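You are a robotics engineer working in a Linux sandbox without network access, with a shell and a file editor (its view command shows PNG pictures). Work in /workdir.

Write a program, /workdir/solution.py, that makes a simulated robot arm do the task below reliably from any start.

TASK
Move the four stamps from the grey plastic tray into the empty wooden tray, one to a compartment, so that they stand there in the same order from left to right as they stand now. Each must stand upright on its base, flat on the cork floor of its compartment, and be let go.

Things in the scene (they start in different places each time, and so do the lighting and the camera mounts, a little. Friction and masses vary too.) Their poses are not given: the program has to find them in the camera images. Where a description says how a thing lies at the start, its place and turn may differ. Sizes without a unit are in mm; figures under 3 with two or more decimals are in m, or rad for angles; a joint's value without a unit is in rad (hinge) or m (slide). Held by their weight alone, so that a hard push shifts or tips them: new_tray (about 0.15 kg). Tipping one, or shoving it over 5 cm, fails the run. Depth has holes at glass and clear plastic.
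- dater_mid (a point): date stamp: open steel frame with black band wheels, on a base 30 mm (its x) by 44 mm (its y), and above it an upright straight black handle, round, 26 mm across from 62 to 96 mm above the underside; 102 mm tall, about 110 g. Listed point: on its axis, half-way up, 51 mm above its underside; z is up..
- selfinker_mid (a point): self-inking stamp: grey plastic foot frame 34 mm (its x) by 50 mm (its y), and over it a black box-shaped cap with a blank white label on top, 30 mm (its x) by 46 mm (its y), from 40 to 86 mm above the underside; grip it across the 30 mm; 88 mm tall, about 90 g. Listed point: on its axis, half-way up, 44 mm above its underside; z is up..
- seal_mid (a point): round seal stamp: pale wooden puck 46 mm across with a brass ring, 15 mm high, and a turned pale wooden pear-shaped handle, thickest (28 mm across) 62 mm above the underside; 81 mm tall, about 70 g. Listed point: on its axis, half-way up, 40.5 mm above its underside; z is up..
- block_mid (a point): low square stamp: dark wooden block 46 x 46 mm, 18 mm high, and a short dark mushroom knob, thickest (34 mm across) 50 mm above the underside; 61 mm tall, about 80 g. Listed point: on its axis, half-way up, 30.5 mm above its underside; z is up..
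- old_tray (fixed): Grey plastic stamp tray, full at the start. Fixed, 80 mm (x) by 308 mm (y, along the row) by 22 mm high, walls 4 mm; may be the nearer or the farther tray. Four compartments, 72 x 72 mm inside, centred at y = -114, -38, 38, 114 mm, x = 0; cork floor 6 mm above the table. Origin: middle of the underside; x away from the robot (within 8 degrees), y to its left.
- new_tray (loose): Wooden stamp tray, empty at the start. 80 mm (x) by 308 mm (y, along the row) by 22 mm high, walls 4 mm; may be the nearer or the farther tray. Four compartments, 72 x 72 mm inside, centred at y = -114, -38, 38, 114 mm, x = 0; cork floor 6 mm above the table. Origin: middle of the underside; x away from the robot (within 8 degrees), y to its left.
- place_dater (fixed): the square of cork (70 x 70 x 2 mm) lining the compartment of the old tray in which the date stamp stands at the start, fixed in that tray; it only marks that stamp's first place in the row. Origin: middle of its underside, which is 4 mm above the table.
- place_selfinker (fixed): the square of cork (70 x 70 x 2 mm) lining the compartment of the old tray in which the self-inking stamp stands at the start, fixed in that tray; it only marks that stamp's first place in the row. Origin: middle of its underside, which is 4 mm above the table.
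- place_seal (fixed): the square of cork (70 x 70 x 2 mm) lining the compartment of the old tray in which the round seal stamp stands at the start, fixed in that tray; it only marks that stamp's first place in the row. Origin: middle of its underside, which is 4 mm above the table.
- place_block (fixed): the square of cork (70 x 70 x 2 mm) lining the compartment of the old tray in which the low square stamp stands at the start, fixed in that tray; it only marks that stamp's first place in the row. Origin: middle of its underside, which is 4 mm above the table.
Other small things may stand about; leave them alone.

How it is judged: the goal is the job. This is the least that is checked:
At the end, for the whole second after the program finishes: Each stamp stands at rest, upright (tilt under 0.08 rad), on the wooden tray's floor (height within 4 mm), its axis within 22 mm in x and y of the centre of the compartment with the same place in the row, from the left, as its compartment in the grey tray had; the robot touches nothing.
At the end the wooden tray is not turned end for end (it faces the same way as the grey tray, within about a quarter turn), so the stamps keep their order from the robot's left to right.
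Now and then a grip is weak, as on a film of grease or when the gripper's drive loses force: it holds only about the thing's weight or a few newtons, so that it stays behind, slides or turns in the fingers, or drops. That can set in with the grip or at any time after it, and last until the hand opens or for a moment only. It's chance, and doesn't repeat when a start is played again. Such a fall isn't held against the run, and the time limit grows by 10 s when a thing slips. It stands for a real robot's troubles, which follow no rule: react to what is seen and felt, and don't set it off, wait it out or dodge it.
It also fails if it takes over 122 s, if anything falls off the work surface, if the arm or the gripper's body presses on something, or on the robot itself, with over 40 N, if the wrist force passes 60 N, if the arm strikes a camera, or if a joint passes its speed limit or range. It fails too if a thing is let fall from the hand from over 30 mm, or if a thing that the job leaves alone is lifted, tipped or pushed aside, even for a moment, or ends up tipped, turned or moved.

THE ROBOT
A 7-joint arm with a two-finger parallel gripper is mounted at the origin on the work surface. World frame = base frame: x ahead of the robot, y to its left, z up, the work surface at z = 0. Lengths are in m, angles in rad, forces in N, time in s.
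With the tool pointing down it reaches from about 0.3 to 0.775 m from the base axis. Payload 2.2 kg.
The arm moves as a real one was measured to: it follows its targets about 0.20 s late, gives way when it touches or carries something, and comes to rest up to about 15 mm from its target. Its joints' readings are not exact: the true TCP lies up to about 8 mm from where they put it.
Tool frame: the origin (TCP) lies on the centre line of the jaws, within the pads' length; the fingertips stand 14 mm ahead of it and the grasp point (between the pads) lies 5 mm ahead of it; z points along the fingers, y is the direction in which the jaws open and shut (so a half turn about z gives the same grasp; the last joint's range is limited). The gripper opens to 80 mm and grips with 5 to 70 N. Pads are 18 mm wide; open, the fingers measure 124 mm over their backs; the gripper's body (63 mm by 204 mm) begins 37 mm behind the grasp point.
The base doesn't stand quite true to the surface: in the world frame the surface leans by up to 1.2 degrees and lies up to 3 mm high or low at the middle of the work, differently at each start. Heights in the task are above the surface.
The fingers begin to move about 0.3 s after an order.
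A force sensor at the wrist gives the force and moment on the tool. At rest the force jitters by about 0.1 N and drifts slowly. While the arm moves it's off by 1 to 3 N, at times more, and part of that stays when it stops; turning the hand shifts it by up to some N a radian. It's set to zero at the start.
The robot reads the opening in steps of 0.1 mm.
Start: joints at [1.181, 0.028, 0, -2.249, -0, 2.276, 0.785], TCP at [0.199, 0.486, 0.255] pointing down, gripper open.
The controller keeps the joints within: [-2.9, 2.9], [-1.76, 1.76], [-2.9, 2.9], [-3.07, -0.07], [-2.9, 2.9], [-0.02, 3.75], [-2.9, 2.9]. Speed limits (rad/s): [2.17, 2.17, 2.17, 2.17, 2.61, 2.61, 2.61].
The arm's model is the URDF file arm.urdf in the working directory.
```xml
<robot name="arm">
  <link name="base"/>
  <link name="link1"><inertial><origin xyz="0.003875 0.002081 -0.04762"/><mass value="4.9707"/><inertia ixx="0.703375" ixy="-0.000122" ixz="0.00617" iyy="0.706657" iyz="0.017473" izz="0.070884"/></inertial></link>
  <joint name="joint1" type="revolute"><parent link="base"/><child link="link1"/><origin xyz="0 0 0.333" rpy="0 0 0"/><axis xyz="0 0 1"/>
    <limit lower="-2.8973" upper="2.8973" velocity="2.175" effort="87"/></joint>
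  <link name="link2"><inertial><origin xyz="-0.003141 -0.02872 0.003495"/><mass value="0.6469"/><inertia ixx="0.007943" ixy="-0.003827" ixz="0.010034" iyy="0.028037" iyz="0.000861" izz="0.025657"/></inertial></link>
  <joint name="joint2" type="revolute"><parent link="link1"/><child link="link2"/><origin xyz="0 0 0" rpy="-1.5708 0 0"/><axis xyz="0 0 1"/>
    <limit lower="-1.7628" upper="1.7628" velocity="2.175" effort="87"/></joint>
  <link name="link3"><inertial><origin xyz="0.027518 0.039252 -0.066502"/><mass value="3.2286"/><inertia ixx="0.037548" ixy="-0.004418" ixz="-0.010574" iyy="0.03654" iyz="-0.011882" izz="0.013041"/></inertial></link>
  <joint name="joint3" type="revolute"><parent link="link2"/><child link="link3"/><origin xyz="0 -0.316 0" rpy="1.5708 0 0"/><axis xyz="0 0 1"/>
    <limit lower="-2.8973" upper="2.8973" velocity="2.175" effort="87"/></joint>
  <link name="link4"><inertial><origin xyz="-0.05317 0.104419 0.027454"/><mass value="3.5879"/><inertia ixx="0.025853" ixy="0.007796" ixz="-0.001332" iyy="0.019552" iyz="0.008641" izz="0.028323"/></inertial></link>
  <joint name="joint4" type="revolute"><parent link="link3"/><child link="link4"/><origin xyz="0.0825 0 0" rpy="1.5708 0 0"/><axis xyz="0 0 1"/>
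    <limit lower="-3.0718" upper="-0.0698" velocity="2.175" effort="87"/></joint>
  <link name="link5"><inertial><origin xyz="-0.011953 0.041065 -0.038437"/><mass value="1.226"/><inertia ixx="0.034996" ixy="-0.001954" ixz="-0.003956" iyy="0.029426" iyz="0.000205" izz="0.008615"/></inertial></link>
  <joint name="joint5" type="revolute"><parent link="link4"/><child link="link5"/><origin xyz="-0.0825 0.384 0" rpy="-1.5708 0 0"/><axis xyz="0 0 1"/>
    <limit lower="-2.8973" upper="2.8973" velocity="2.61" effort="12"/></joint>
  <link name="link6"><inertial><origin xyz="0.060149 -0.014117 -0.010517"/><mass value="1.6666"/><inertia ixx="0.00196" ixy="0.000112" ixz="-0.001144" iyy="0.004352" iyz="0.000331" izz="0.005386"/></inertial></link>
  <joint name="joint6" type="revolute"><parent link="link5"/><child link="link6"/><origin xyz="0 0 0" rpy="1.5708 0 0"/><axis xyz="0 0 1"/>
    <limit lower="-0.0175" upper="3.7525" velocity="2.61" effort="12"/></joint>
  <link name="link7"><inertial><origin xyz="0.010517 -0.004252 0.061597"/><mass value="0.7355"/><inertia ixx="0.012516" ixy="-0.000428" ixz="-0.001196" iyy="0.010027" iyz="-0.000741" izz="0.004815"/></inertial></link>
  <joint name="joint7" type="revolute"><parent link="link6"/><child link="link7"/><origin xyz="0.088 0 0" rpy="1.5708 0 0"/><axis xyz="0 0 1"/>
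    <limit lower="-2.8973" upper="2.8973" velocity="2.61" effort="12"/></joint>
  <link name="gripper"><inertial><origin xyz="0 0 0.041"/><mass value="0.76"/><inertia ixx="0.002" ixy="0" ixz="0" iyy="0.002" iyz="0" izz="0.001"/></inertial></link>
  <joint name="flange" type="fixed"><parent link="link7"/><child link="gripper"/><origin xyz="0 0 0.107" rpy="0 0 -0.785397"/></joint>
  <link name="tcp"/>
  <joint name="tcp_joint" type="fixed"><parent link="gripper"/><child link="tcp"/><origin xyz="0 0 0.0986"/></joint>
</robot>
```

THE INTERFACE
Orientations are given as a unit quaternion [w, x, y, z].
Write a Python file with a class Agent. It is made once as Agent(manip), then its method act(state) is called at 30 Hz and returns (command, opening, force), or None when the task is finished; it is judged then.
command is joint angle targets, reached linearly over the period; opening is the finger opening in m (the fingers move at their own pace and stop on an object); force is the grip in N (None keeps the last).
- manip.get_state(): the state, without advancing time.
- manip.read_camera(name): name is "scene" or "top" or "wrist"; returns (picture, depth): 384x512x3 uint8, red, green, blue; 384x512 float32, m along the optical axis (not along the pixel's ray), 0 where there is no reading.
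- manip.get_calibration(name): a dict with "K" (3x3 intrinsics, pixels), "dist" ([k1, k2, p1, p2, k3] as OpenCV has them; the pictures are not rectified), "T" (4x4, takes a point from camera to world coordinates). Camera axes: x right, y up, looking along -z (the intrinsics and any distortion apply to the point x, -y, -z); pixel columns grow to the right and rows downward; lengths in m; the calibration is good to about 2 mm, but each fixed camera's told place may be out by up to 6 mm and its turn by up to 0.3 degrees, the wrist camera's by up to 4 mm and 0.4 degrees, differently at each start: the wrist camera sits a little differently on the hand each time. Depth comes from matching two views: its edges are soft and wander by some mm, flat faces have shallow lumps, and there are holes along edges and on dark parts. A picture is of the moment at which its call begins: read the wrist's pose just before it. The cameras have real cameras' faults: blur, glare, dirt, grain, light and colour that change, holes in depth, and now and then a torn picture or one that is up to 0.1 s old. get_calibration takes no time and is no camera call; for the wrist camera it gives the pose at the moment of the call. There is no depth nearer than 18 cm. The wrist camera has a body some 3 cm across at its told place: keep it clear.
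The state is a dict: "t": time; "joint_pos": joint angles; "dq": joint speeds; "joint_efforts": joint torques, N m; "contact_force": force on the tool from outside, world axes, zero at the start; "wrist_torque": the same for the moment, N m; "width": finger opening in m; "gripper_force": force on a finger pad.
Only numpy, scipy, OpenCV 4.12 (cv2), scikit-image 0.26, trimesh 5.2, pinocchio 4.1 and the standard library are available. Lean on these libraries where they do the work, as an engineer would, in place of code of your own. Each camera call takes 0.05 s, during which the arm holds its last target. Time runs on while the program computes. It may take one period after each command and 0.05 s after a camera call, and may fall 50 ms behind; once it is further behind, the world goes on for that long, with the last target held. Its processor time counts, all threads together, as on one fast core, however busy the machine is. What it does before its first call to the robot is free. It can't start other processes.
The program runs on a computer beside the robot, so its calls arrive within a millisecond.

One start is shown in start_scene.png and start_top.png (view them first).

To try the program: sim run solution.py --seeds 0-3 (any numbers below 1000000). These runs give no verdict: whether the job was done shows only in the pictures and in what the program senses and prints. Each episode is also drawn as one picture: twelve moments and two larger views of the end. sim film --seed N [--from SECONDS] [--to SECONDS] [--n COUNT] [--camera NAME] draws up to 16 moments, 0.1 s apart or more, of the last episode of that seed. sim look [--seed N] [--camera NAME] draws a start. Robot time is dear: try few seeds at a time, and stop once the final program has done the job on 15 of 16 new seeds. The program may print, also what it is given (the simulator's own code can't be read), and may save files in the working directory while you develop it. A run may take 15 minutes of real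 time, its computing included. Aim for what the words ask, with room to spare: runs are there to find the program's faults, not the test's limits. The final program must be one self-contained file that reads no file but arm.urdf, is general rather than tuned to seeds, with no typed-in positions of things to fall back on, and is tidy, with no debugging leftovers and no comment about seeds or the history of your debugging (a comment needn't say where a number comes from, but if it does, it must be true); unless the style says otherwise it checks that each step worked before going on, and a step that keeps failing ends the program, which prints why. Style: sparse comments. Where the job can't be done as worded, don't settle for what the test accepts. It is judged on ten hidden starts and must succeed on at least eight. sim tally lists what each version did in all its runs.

View /workdir/start_scene.png

View /workdir/start_top.png

```bash
cd /workdir; ls -la; sim --help; sim run --help; nproc; which python python3
```

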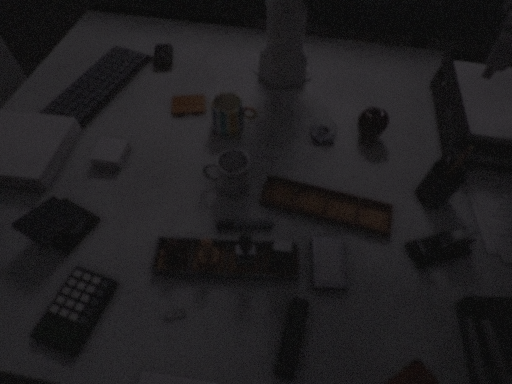

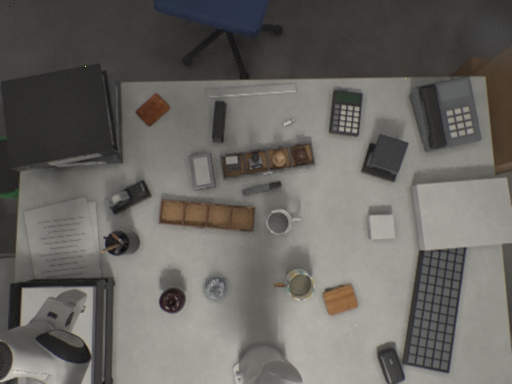

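```text
total 524
drwxr-xr-x  3 agent agent   4096 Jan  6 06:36 .
drwxr-xr-x 23 root  root    4096 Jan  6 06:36 ..
-rw-r--r--  1 agent agent   3571 Jan  1  1970 arm.urdf
drwxr-xr-x  2 agent agent   4096 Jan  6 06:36 pics
-rw-r--r--  1 agent agent 271872 Jan  1  1970 start_scene.png
-rw-r--r--  1 agent agent 245587 Jan  1  1970 start_top.png
usage: sim [-h] {run,look,film,tally} ...

positional arguments:
  {run,look,film,tally}

options:
  -h, --help            show this help message and exit
usage: sim run [-h] [--seeds SEEDS] [--film] program

positional arguments:
  program

options:
  -h, --help     show this help message and exit
  --seeds SEEDS
  --film
4
/bin/python
/bin/python3
```

```bash
cd /workdir; sim look --help; sim film --help; sim tally; for s in 1 2 3 4 5 6; do sim look --seed $s --camera top; done; sim look --seed 1 --camera wrist; ls pics; python -c "import pinocchio, cv2, matplotlib"
```

```text
usage: sim look [-h] [--seed SEED] [--camera CAMERA]

options:
  -h, --help       show this help message and exit
  --seed SEED
  --camera CAMERA
usage: sim film [-h] [--seed SEED] [--from START] [--to STOP] [--n N]
                [--camera CAMERA]

options:
  -h, --help       show this help message and exit
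  --seed SEED
  --from START
  --to STOP
  --n N
  --camera CAMERA
no runs yet
picture: /workdir/pics/look_1.png
picture: /workdir/pics/look_2.png
picture: /workdir/pics/look_3.png
picture: /workdir/pics/look_4.png
picture: /workdir/pics/look_5.png
picture: /workdir/pics/look_6.png
picture: /workdir/pics/look_7.png
look_1.png
look_2.png
look_3.png
look_4.png
look_5.png
look_6.png
look_7.png
Traceback (most recent call last):
  File "<string>", line 1, in <module>
    import pinocchio, cv2, matplotlib
ModuleNotFoundError: No module named 'matplotlib'
```

```bash
cd /workdir; python -c "
import cv2,numpy as np
I=[cv2.imread(f'pics/look_{i}.png') for i in range(1,8)]
print([i.shape for i in I])
cv2.imwrite('m.png',np.vstack([np.hstack(I[0:3]),np.hstack(I[3:6])]))"
```

View /workdir/m.png

View /workdir/pics/look_7.png

```text
[(384, 512, 3), (384, 512, 3), (384, 512, 3), (384, 512, 3), (384, 512, 3), (384, 512, 3), (384, 512, 3)]
```

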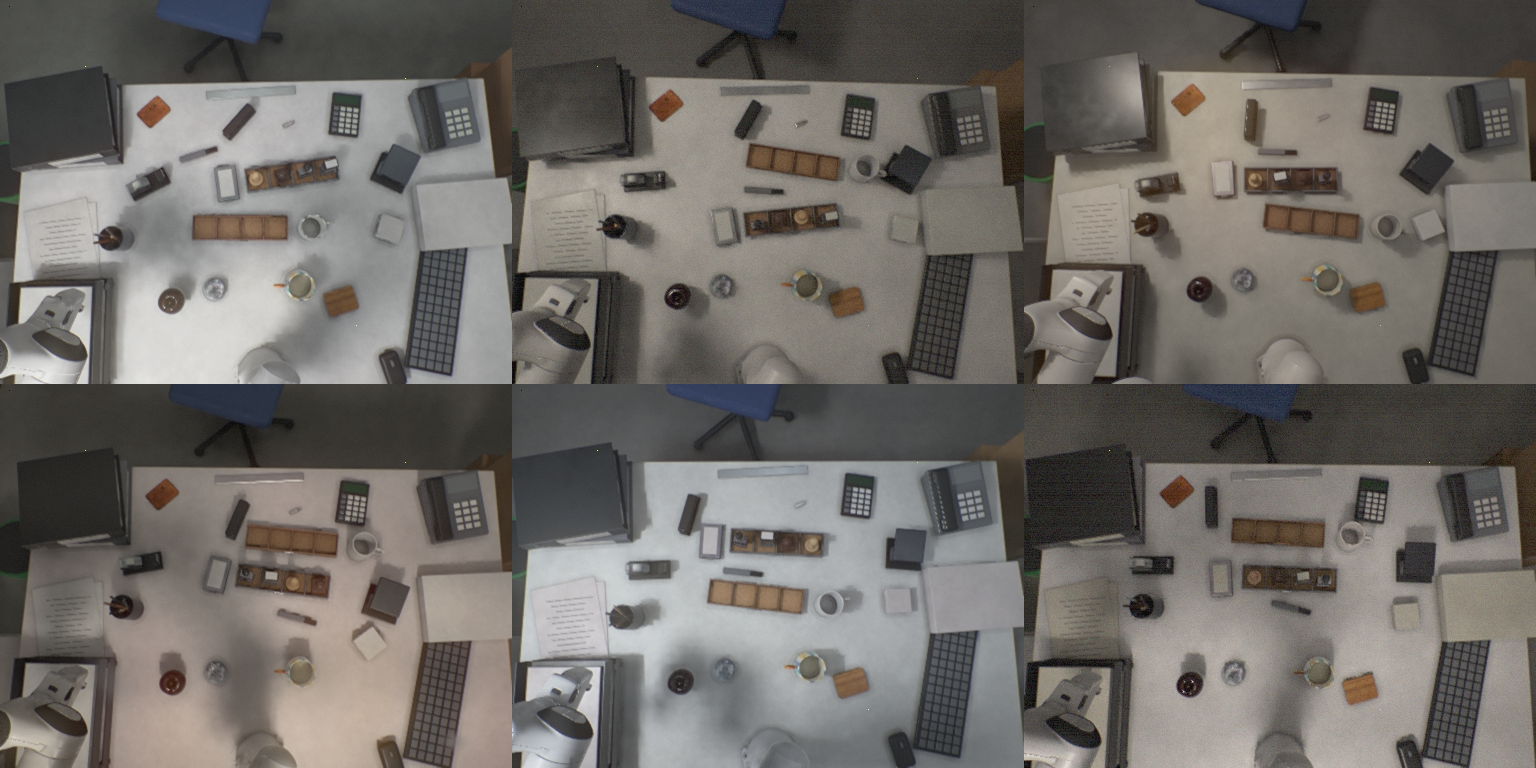

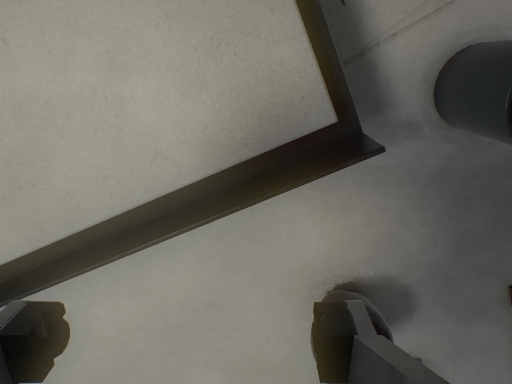

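```bash
cd /workdir; mkdir -p dev data; cat > dev/cap.py <<'E'
import numpy as np, pinocchio as pin, pickle, time, os
from scipy.spatial.transform import Rotation as Rot
class Agent:
    def __init__(s,m):
        s.m=m; s.model=pin.buildModelFromUrdf('arm.urdf'); s.data=s.model.createData(); s.f=s.model.getFrameId('tcp')
        s.rec=[]; s.log=[]; s.g=s.run()
    def fk(s,q):
        pin.framesForwardKinematics(s.model,s.data,np.array(q)); return s.data.oMf[s.f].homogeneous.copy()
    def ik(s,p,yaw,q):
        R=Rot.from_euler('z',yaw).as_matrix()@np.diag([1,-1,-1.]); q=q.copy()
        for i in range(50):
            T=s.fk(q); e=np.r_[p-T[:3,3],pin.log3(R@T[:3,:3].T)]
            J=pin.computeFrameJacobian(s.model,s.data,q,s.f,pin.LOCAL_WORLD_ALIGNED); J[:,2]=0
            q+=J.T@np.linalg.solve(J@J.T+1e-5*np.eye(6),e)*.5
        return q
    def snap(s,n):
        st=s.m.get_state(); c=s.m.get_calibration(n); i,d=s.m.read_camera(n)
        s.rec.append(dict(n=n,st=st,c=c,i=i,d=d,T=s.fk(st['joint_pos'])))
    def move(s,p,yaw,T):
        q1=s.ik(np.array(p),yaw,s.q); q0=s.q; n=int(T*30)
        for k in range(1,n+1):
            u=k/n; s.q=q0+(q1-q0)*(10*u**3-15*u**4+6*u**5); yield
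        for k in range(30): yield
        print(p,(s.fk(s.st['joint_pos'])[:3,3]-p).round(4),np.round(s.st['contact_force'],2), (np.array(s.st['joint_pos'])-s.q).round(4))
    def run(s):
        s.q=np.array(s.st['joint_pos']); print(s.st); print(s.fk(s.q))
        for n in ['top','scene','wrist']:
            print(n,s.m.get_calibration(n))
        print(np.linalg.inv(s.fk(s.q))@s.m.get_calibration('wrist')['T'])
        for k in range(3):
            s.snap('top'); s.snap('scene'); yield
        yield from s.move([.2,.486,.33],.0+1.18,1)
        for p,y in [([.45,0,.33],0),([.5,0,.22],0),([.42,0.06,.2],0),([.55,-.06,.2],0)]:
            yield from s.move(p,y,2.5)
            s.snap('wrist'); yield; s.snap('wrist')
        k=len(os.listdir('data'))
        pickle.dump((s.rec,s.log),open(f'data/cap{k}.pkl','wb'))
    def act(s,st):
        s.st=st
        try: next(s.g)
        except StopIteration: return None
        s.log.append((st,s.q.copy()))
        return s.q,.08,20
E
sim run dev/cap.py --seeds 0; ls data
```

```text
seed 0: ran (18.23 s)
  peaks (forces smoothed over 0.04 s; joint_speed as a share of its limit): {'wrist_N': 0.89, 'joint_speed': 0.41}
  printed:
    {'t': 0.0, 'joint_pos': array([ 1.18089811e+00,  2.73223071e-02,  1.03135790e-04, -2.25081164e+00,
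           -3.39162758e-07,  2.27628293e+00,  7.85403767e-01]), 'dq': array([-0.00126908, -0.00101271, -0.00098247, -0.00076561,  0.00050818,
            0.00145876,  0.00043763]), 'joint_efforts': array([-1.63312101e-01, -2.94874095e+01, -9.13003351e-02,  2.10635412e+01,
            4.71974772e-01,  2.32385345e+00,  1.14031538e-02]), 'contact_force': array([0., 0., 0.]), 'wrist_torque': array([-0.00390947, -0.00252879, -0.00588047]), 'gripper_force': 0.0, 'width': 0.080484}
    [[ 3.80004489e-01  9.24984368e-01 -7.12544972e-04  1.99194943e-01]
     [ 9.24982790e-01 -3.80005157e-01 -1.70840334e-03  4.84886047e-01]
     [-1.85101715e-03 -9.89089783e-06 -9.99998287e-01  2.54045548e-01]
     [ 0.00000000e+00  0.00000000e+00  0.00000000e+00  1.00000000e+00]]
    top {'K': array([[369.616     ,   0.        , 258.42266667],
           [  0.        , 369.728     , 193.20133333],
           [  0.        ,   0.        ,   1.        ]]), 'dist': array([ 5.900e-03, -4.444e-02, -1.500e-04, -7.000e-05,  3.001e-02]), 'T': array([[-0.00732738,  0.99035467, -0.1383616 ,  0.38705567],
           [-0.99993091, -0.00852842, -0.00808961, -0.01509198],
           [-0.00919159,  0.13829277,  0.99034874,  1.19713349],
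           [ 0.        ,  0.        ,  0.        ,  1.        ]])}
    scene {'K': array([[343.84,   0.  , 256.3 ],
           [  0.  , 343.68, 191.82],
           [  0.  ,   0.  ,   1.  ]]), 'dist': array([-0.028 ,  0.0185,  0.    ,  0.    ,  0.    ]), 'T': array([[-0.2284168 , -0.8327957 ,  0.50425896,  0.92148527],
           [ 0.9734095 , -0.20456956,  0.10307886,  0.08852498],
           [ 0.0173124 ,  0.5143954 ,  0.85737836,  0.72300827],
           [ 0.        ,  0.        ,  0.        ,  1.        ]])}
    wrist {'K': array([[349.088,   0.   , 258.46 ],
           [  0.   , 348.608, 193.14 ],
           [  0.   ,   0.   ,   1.   ]]), 'dist': array([-0.05506,  0.06144, -0.00035,  0.00123, -0.02112]), 'T': array([[ 0.92513888,  0.35605844,  0.13168313,  0.24625734],
           [-0.37962726,  0.86669436,  0.32361092,  0.54639823],
           [ 0.00109537, -0.34937556,  0.93698214,  0.33243812],
           [ 0.        ,  0.        ,  0.        ,  1.        ]])}
    [[ 4.06214689e-04  9.37627870e-01  3.47640348e-01  7.46365219e-02]
     [ 9.99999306e-01  3.61746111e-06 -1.17824712e-03  2.01562591e-02]
     [-1.10601491e-03  3.47640585e-01 -9.37627218e-01 -7.85310622e-02]
     [ 0.00000000e+00  0.00000000e+00  0.00000000e+00  1.00000000e+00]]
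    [0.2, 0.486, 0.33] [-0.0004 -0.0002 -0.0058] [ 0.05  0.31 -0.13] [ 0.0006  0.0003 -0.     -0.0171  0.      0.0257 -0.0004]
    [0.45, 0, 0.33] [ 0.0043 -0.0005 -0.0045] [ 4.22 -4.14 -0.06] [ 0.0122  0.0227 -0.0138  0.0122 -0.      0.002  -0.0011]
    [0.5, 0, 0.22] [-0.0073 -0.0008 -0.0016] [ 4.34 -4.24 -0.1 ] [ 0.0122 -0.0123 -0.0138 -0.0174  0.     -0.0063 -0.0012]
    [0.42, 0.06, 0.2] [ 0.0024 -0.0043 -0.0046] [ 4.35 -3.94 -0.05] [-0.0092  0.0237 -0.0016  0.0176 -0.     -0.0149 -0.0231]
    [0.55, -0.06, 0.2] [-0.0043  0.002  -0.0025] [ 4.27 -4.02  0.19] [ 0.0043 -0.0113 -0.0016 -0.0273  0.      0.0277  0.0166]
seed 0 drawn, picture: /workdir/pics/film_1_0.png
1 run
cap0.pkl
```

```bash
cd /workdir; cat > dev/v.py <<'E'
import pickle,cv2,numpy as np,sys
rec,log=pickle.load(open('data/cap0.pkl','rb'))
def dv(d,lo,hi):
    c=cv2.applyColorMap(np.uint8(np.clip((d-lo)/(hi-lo),0,1)*255),cv2.COLORMAP_TURBO); c[d==0]=0; return c
def cloud(r):
    K,D,T=r['c']['K'],r['c']['dist'],r['c']['T']
    uv=np.stack(np.meshgrid(np.arange(512.),np.arange(384.)),-1).reshape(-1,1,2)
    n=cv2.undistortPoints(uv,K,D).reshape(384,512,2)
    P=np.dstack([n[...,0],-n[...,1],-np.ones((384,512))])*r['d'][...,None]
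    return P@T[:3,:3].T+T[:3,3]
rows=[]
for k in [0,1,6,8,10,12]:
    r=rec[k]; z=cloud(r)[...,2]; c=dv(z+1,.99,1.11); c[r['d']==0]=0
    rows.append(np.hstack([r['i'][...,::-1],c]))
cv2.imwrite('m.png',np.vstack([np.hstack(rows[i:i+2]) for i in (0,2,4)]))
E
python dev/v.py
```

View /workdir/m.png

View /workdir/pics/film_1_0.png

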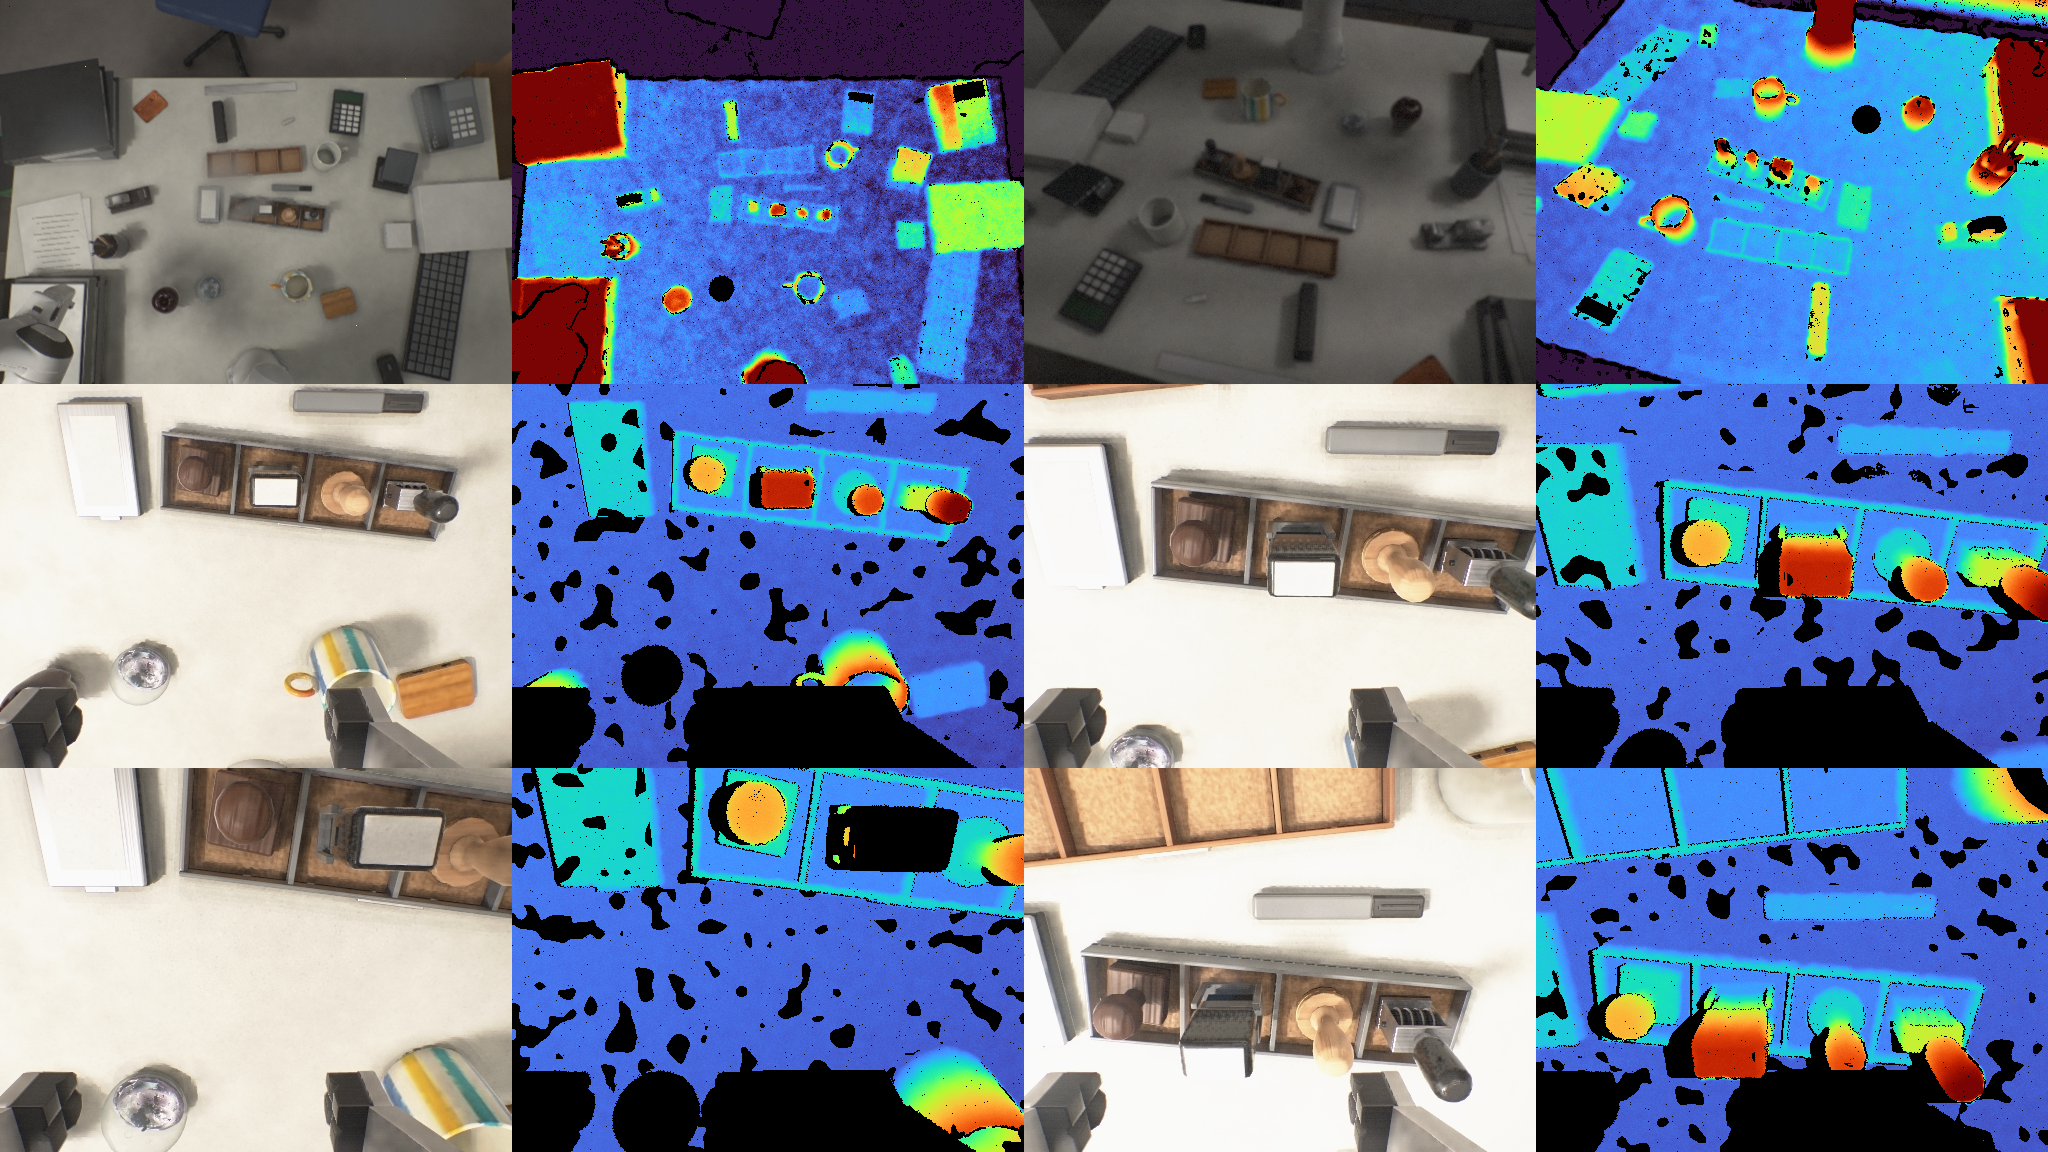

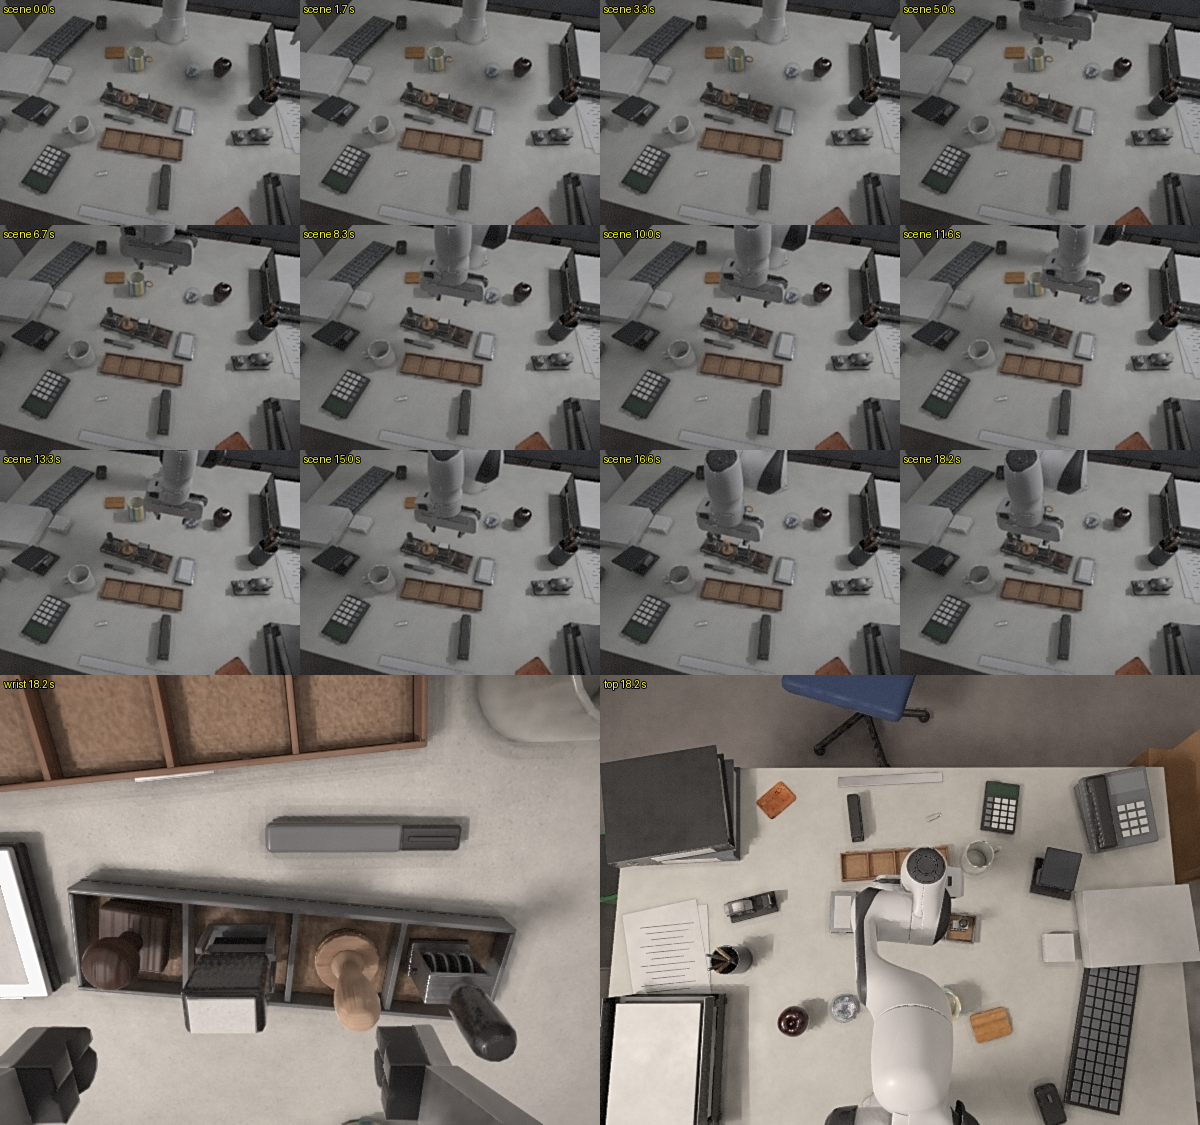

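```bash
cd /workdir; cat > dev/plot.py <<'E'
import cv2,numpy as np
def plot(panels,fn='m.png',W=1500,H=170):
    out=[]
    cols=[(200,0,0),(0,0,220),(0,150,0),(0,140,200),(150,0,150),(100,100,100),(150,150,0)]
    for name,t,Y in panels:
        Y=np.array(Y,float).reshape(len(t),-1); t=np.array(t); im=np.full((H,W,3),255,np.uint8)
        lo,hi=np.nanmin(Y),np.nanmax(Y)+1e-9
        X=lambda t_:((t_-t[0])/(t[-1]-t[0])*(W-1))
        for s in range(int(t[0])+1,int(t[-1])+1):
            cv2.line(im,(int(X(s)),0),(int(X(s)),H),(230,230,230)); cv2.putText(im,str(s),(int(X(s)),H-3),0,.3,(0,0,0))
        y0=int(H-5-(0-lo)/(hi-lo)*(H-10)); cv2.line(im,(0,y0),(W,y0),(190,190,190))
        for k in range(Y.shape[1]):
            cv2.polylines(im,[np.int32(np.c_[X(t),H-5-(Y[:,k]-lo)/(hi-lo)*(H-10)])],False,cols[k%7],1,cv2.LINE_AA)
        cv2.putText(im,f'{name} [{lo:.4f},{hi:.4f}]',(5,14),0,.5,(0,0,0)); im[-1]=0; out.append(im)
    cv2.imwrite(fn,np.vstack(out))
E
cat > dev/a.py <<'E'
import pickle,numpy as np,sys
sys.path.insert(0,'dev'); from plot import plot
rec,log=pickle.load(open('data/cap0.pkl','rb'))
t=np.array([s['t'] for s,q in log]); Q=np.array([s['joint_pos'] for s,q in log]); C=np.array([q for s,q in log]); V=np.array([s['dq'] for s,q in log])
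plot([(f'j{j+1} err, 0.2*dq',t,np.c_[C[:,j]-Q[:,j],.2*V[:,j], C[:,j]-Q[:,j]-.2*V[:,j]]) for j in range(7)]+[('F',t,[s['contact_force'] for s,q in log])])
for r in rec[6:]: print((np.linalg.inv(r['T'])@r['c']['T'])[:3,3])
for j in range(7):
  for d in range(0,4):
    Cd=np.array([np.interp(t-d/30,t,C[:,j])]).ravel()
    m=abs(V[:,j])>.02
    if m.sum()<10: continue
    A=np.c_[V[:,j],np.sign(V[:,j]),np.gradient(V[:,j],t),np.ones(len(t))][m]; x,res,*_=np.linalg.lstsq(A,(Cd-Q[:,j])[m],rcond=None)
    print(j+1,d,x.round(4),np.sqrt(res/m.sum()).round(4))
E
python dev/a.py
```

View /workdir/m.png

```text
[ 0.07463487  0.02015694 -0.07852831]
[ 0.0746351   0.02015876 -0.07852973]
[ 0.07463582  0.02015284 -0.07852932]
[ 0.07463688  0.02015848 -0.07853207]
[ 0.07463744  0.02015734 -0.07853286]
[ 0.07463528  0.02015532 -0.07853062]
[ 0.07463555  0.02015625 -0.07852971]
[ 0.07463687  0.02015576 -0.07853293]
1 0 [0.2101 0.0075 0.02   0.0003] [0.0026]
1 1 [0.1789 0.0072 0.0138 0.0006] [0.0021]
1 2 [0.147  0.0069 0.0085 0.0008] [0.0018]
1 3 [0.1147 0.0067 0.0043 0.001 ] [0.0017]
2 0 [ 0.2418  0.0186  0.0307 -0.0055] [0.0092]
2 1 [ 0.2163  0.018   0.0245 -0.0059] [0.0089]
2 2 [ 0.1896  0.0174  0.0187 -0.0061] [0.0087]
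2 3 [ 0.1619  0.0169  0.0133 -0.0064] [0.0085]
3 0 [-0.0922  0.0027  0.0184  0.0075] [0.0008]
3 1 [-0.0922  0.0027  0.0184  0.0075] [0.0008]
3 2 [-0.0922  0.0027  0.0184  0.0075] [0.0008]
3 3 [-0.0922  0.0027  0.0184  0.0075] [0.0008]
4 0 [0.2913 0.0143 0.0235 0.0018] [0.0067]
4 1 [0.2639 0.0137 0.0165 0.0016] [0.0061]
4 2 [0.2355 0.0131 0.0101 0.0014] [0.0057]
4 3 [0.2061 0.0125 0.0043 0.0012] [0.0054]
6 0 [ 0.1841  0.0236  0.0217 -0.0077] [0.0041]
6 1 [ 0.1595  0.0232  0.0171 -0.008 ] [0.0039]
6 2 [ 0.1328  0.023   0.0128 -0.0082] [0.0039]
6 3 [ 0.1041  0.0228  0.0088 -0.0083] [0.0039]
7 0 [0.2176 0.0191 0.019  0.0029] [0.0006]
7 1 [0.1858 0.0192 0.0141 0.0029] [0.0005]
7 2 [0.154  0.0192 0.0095 0.0029] [0.0005]
7 3 [0.1222 0.0192 0.0055 0.0029] [0.0004]
```

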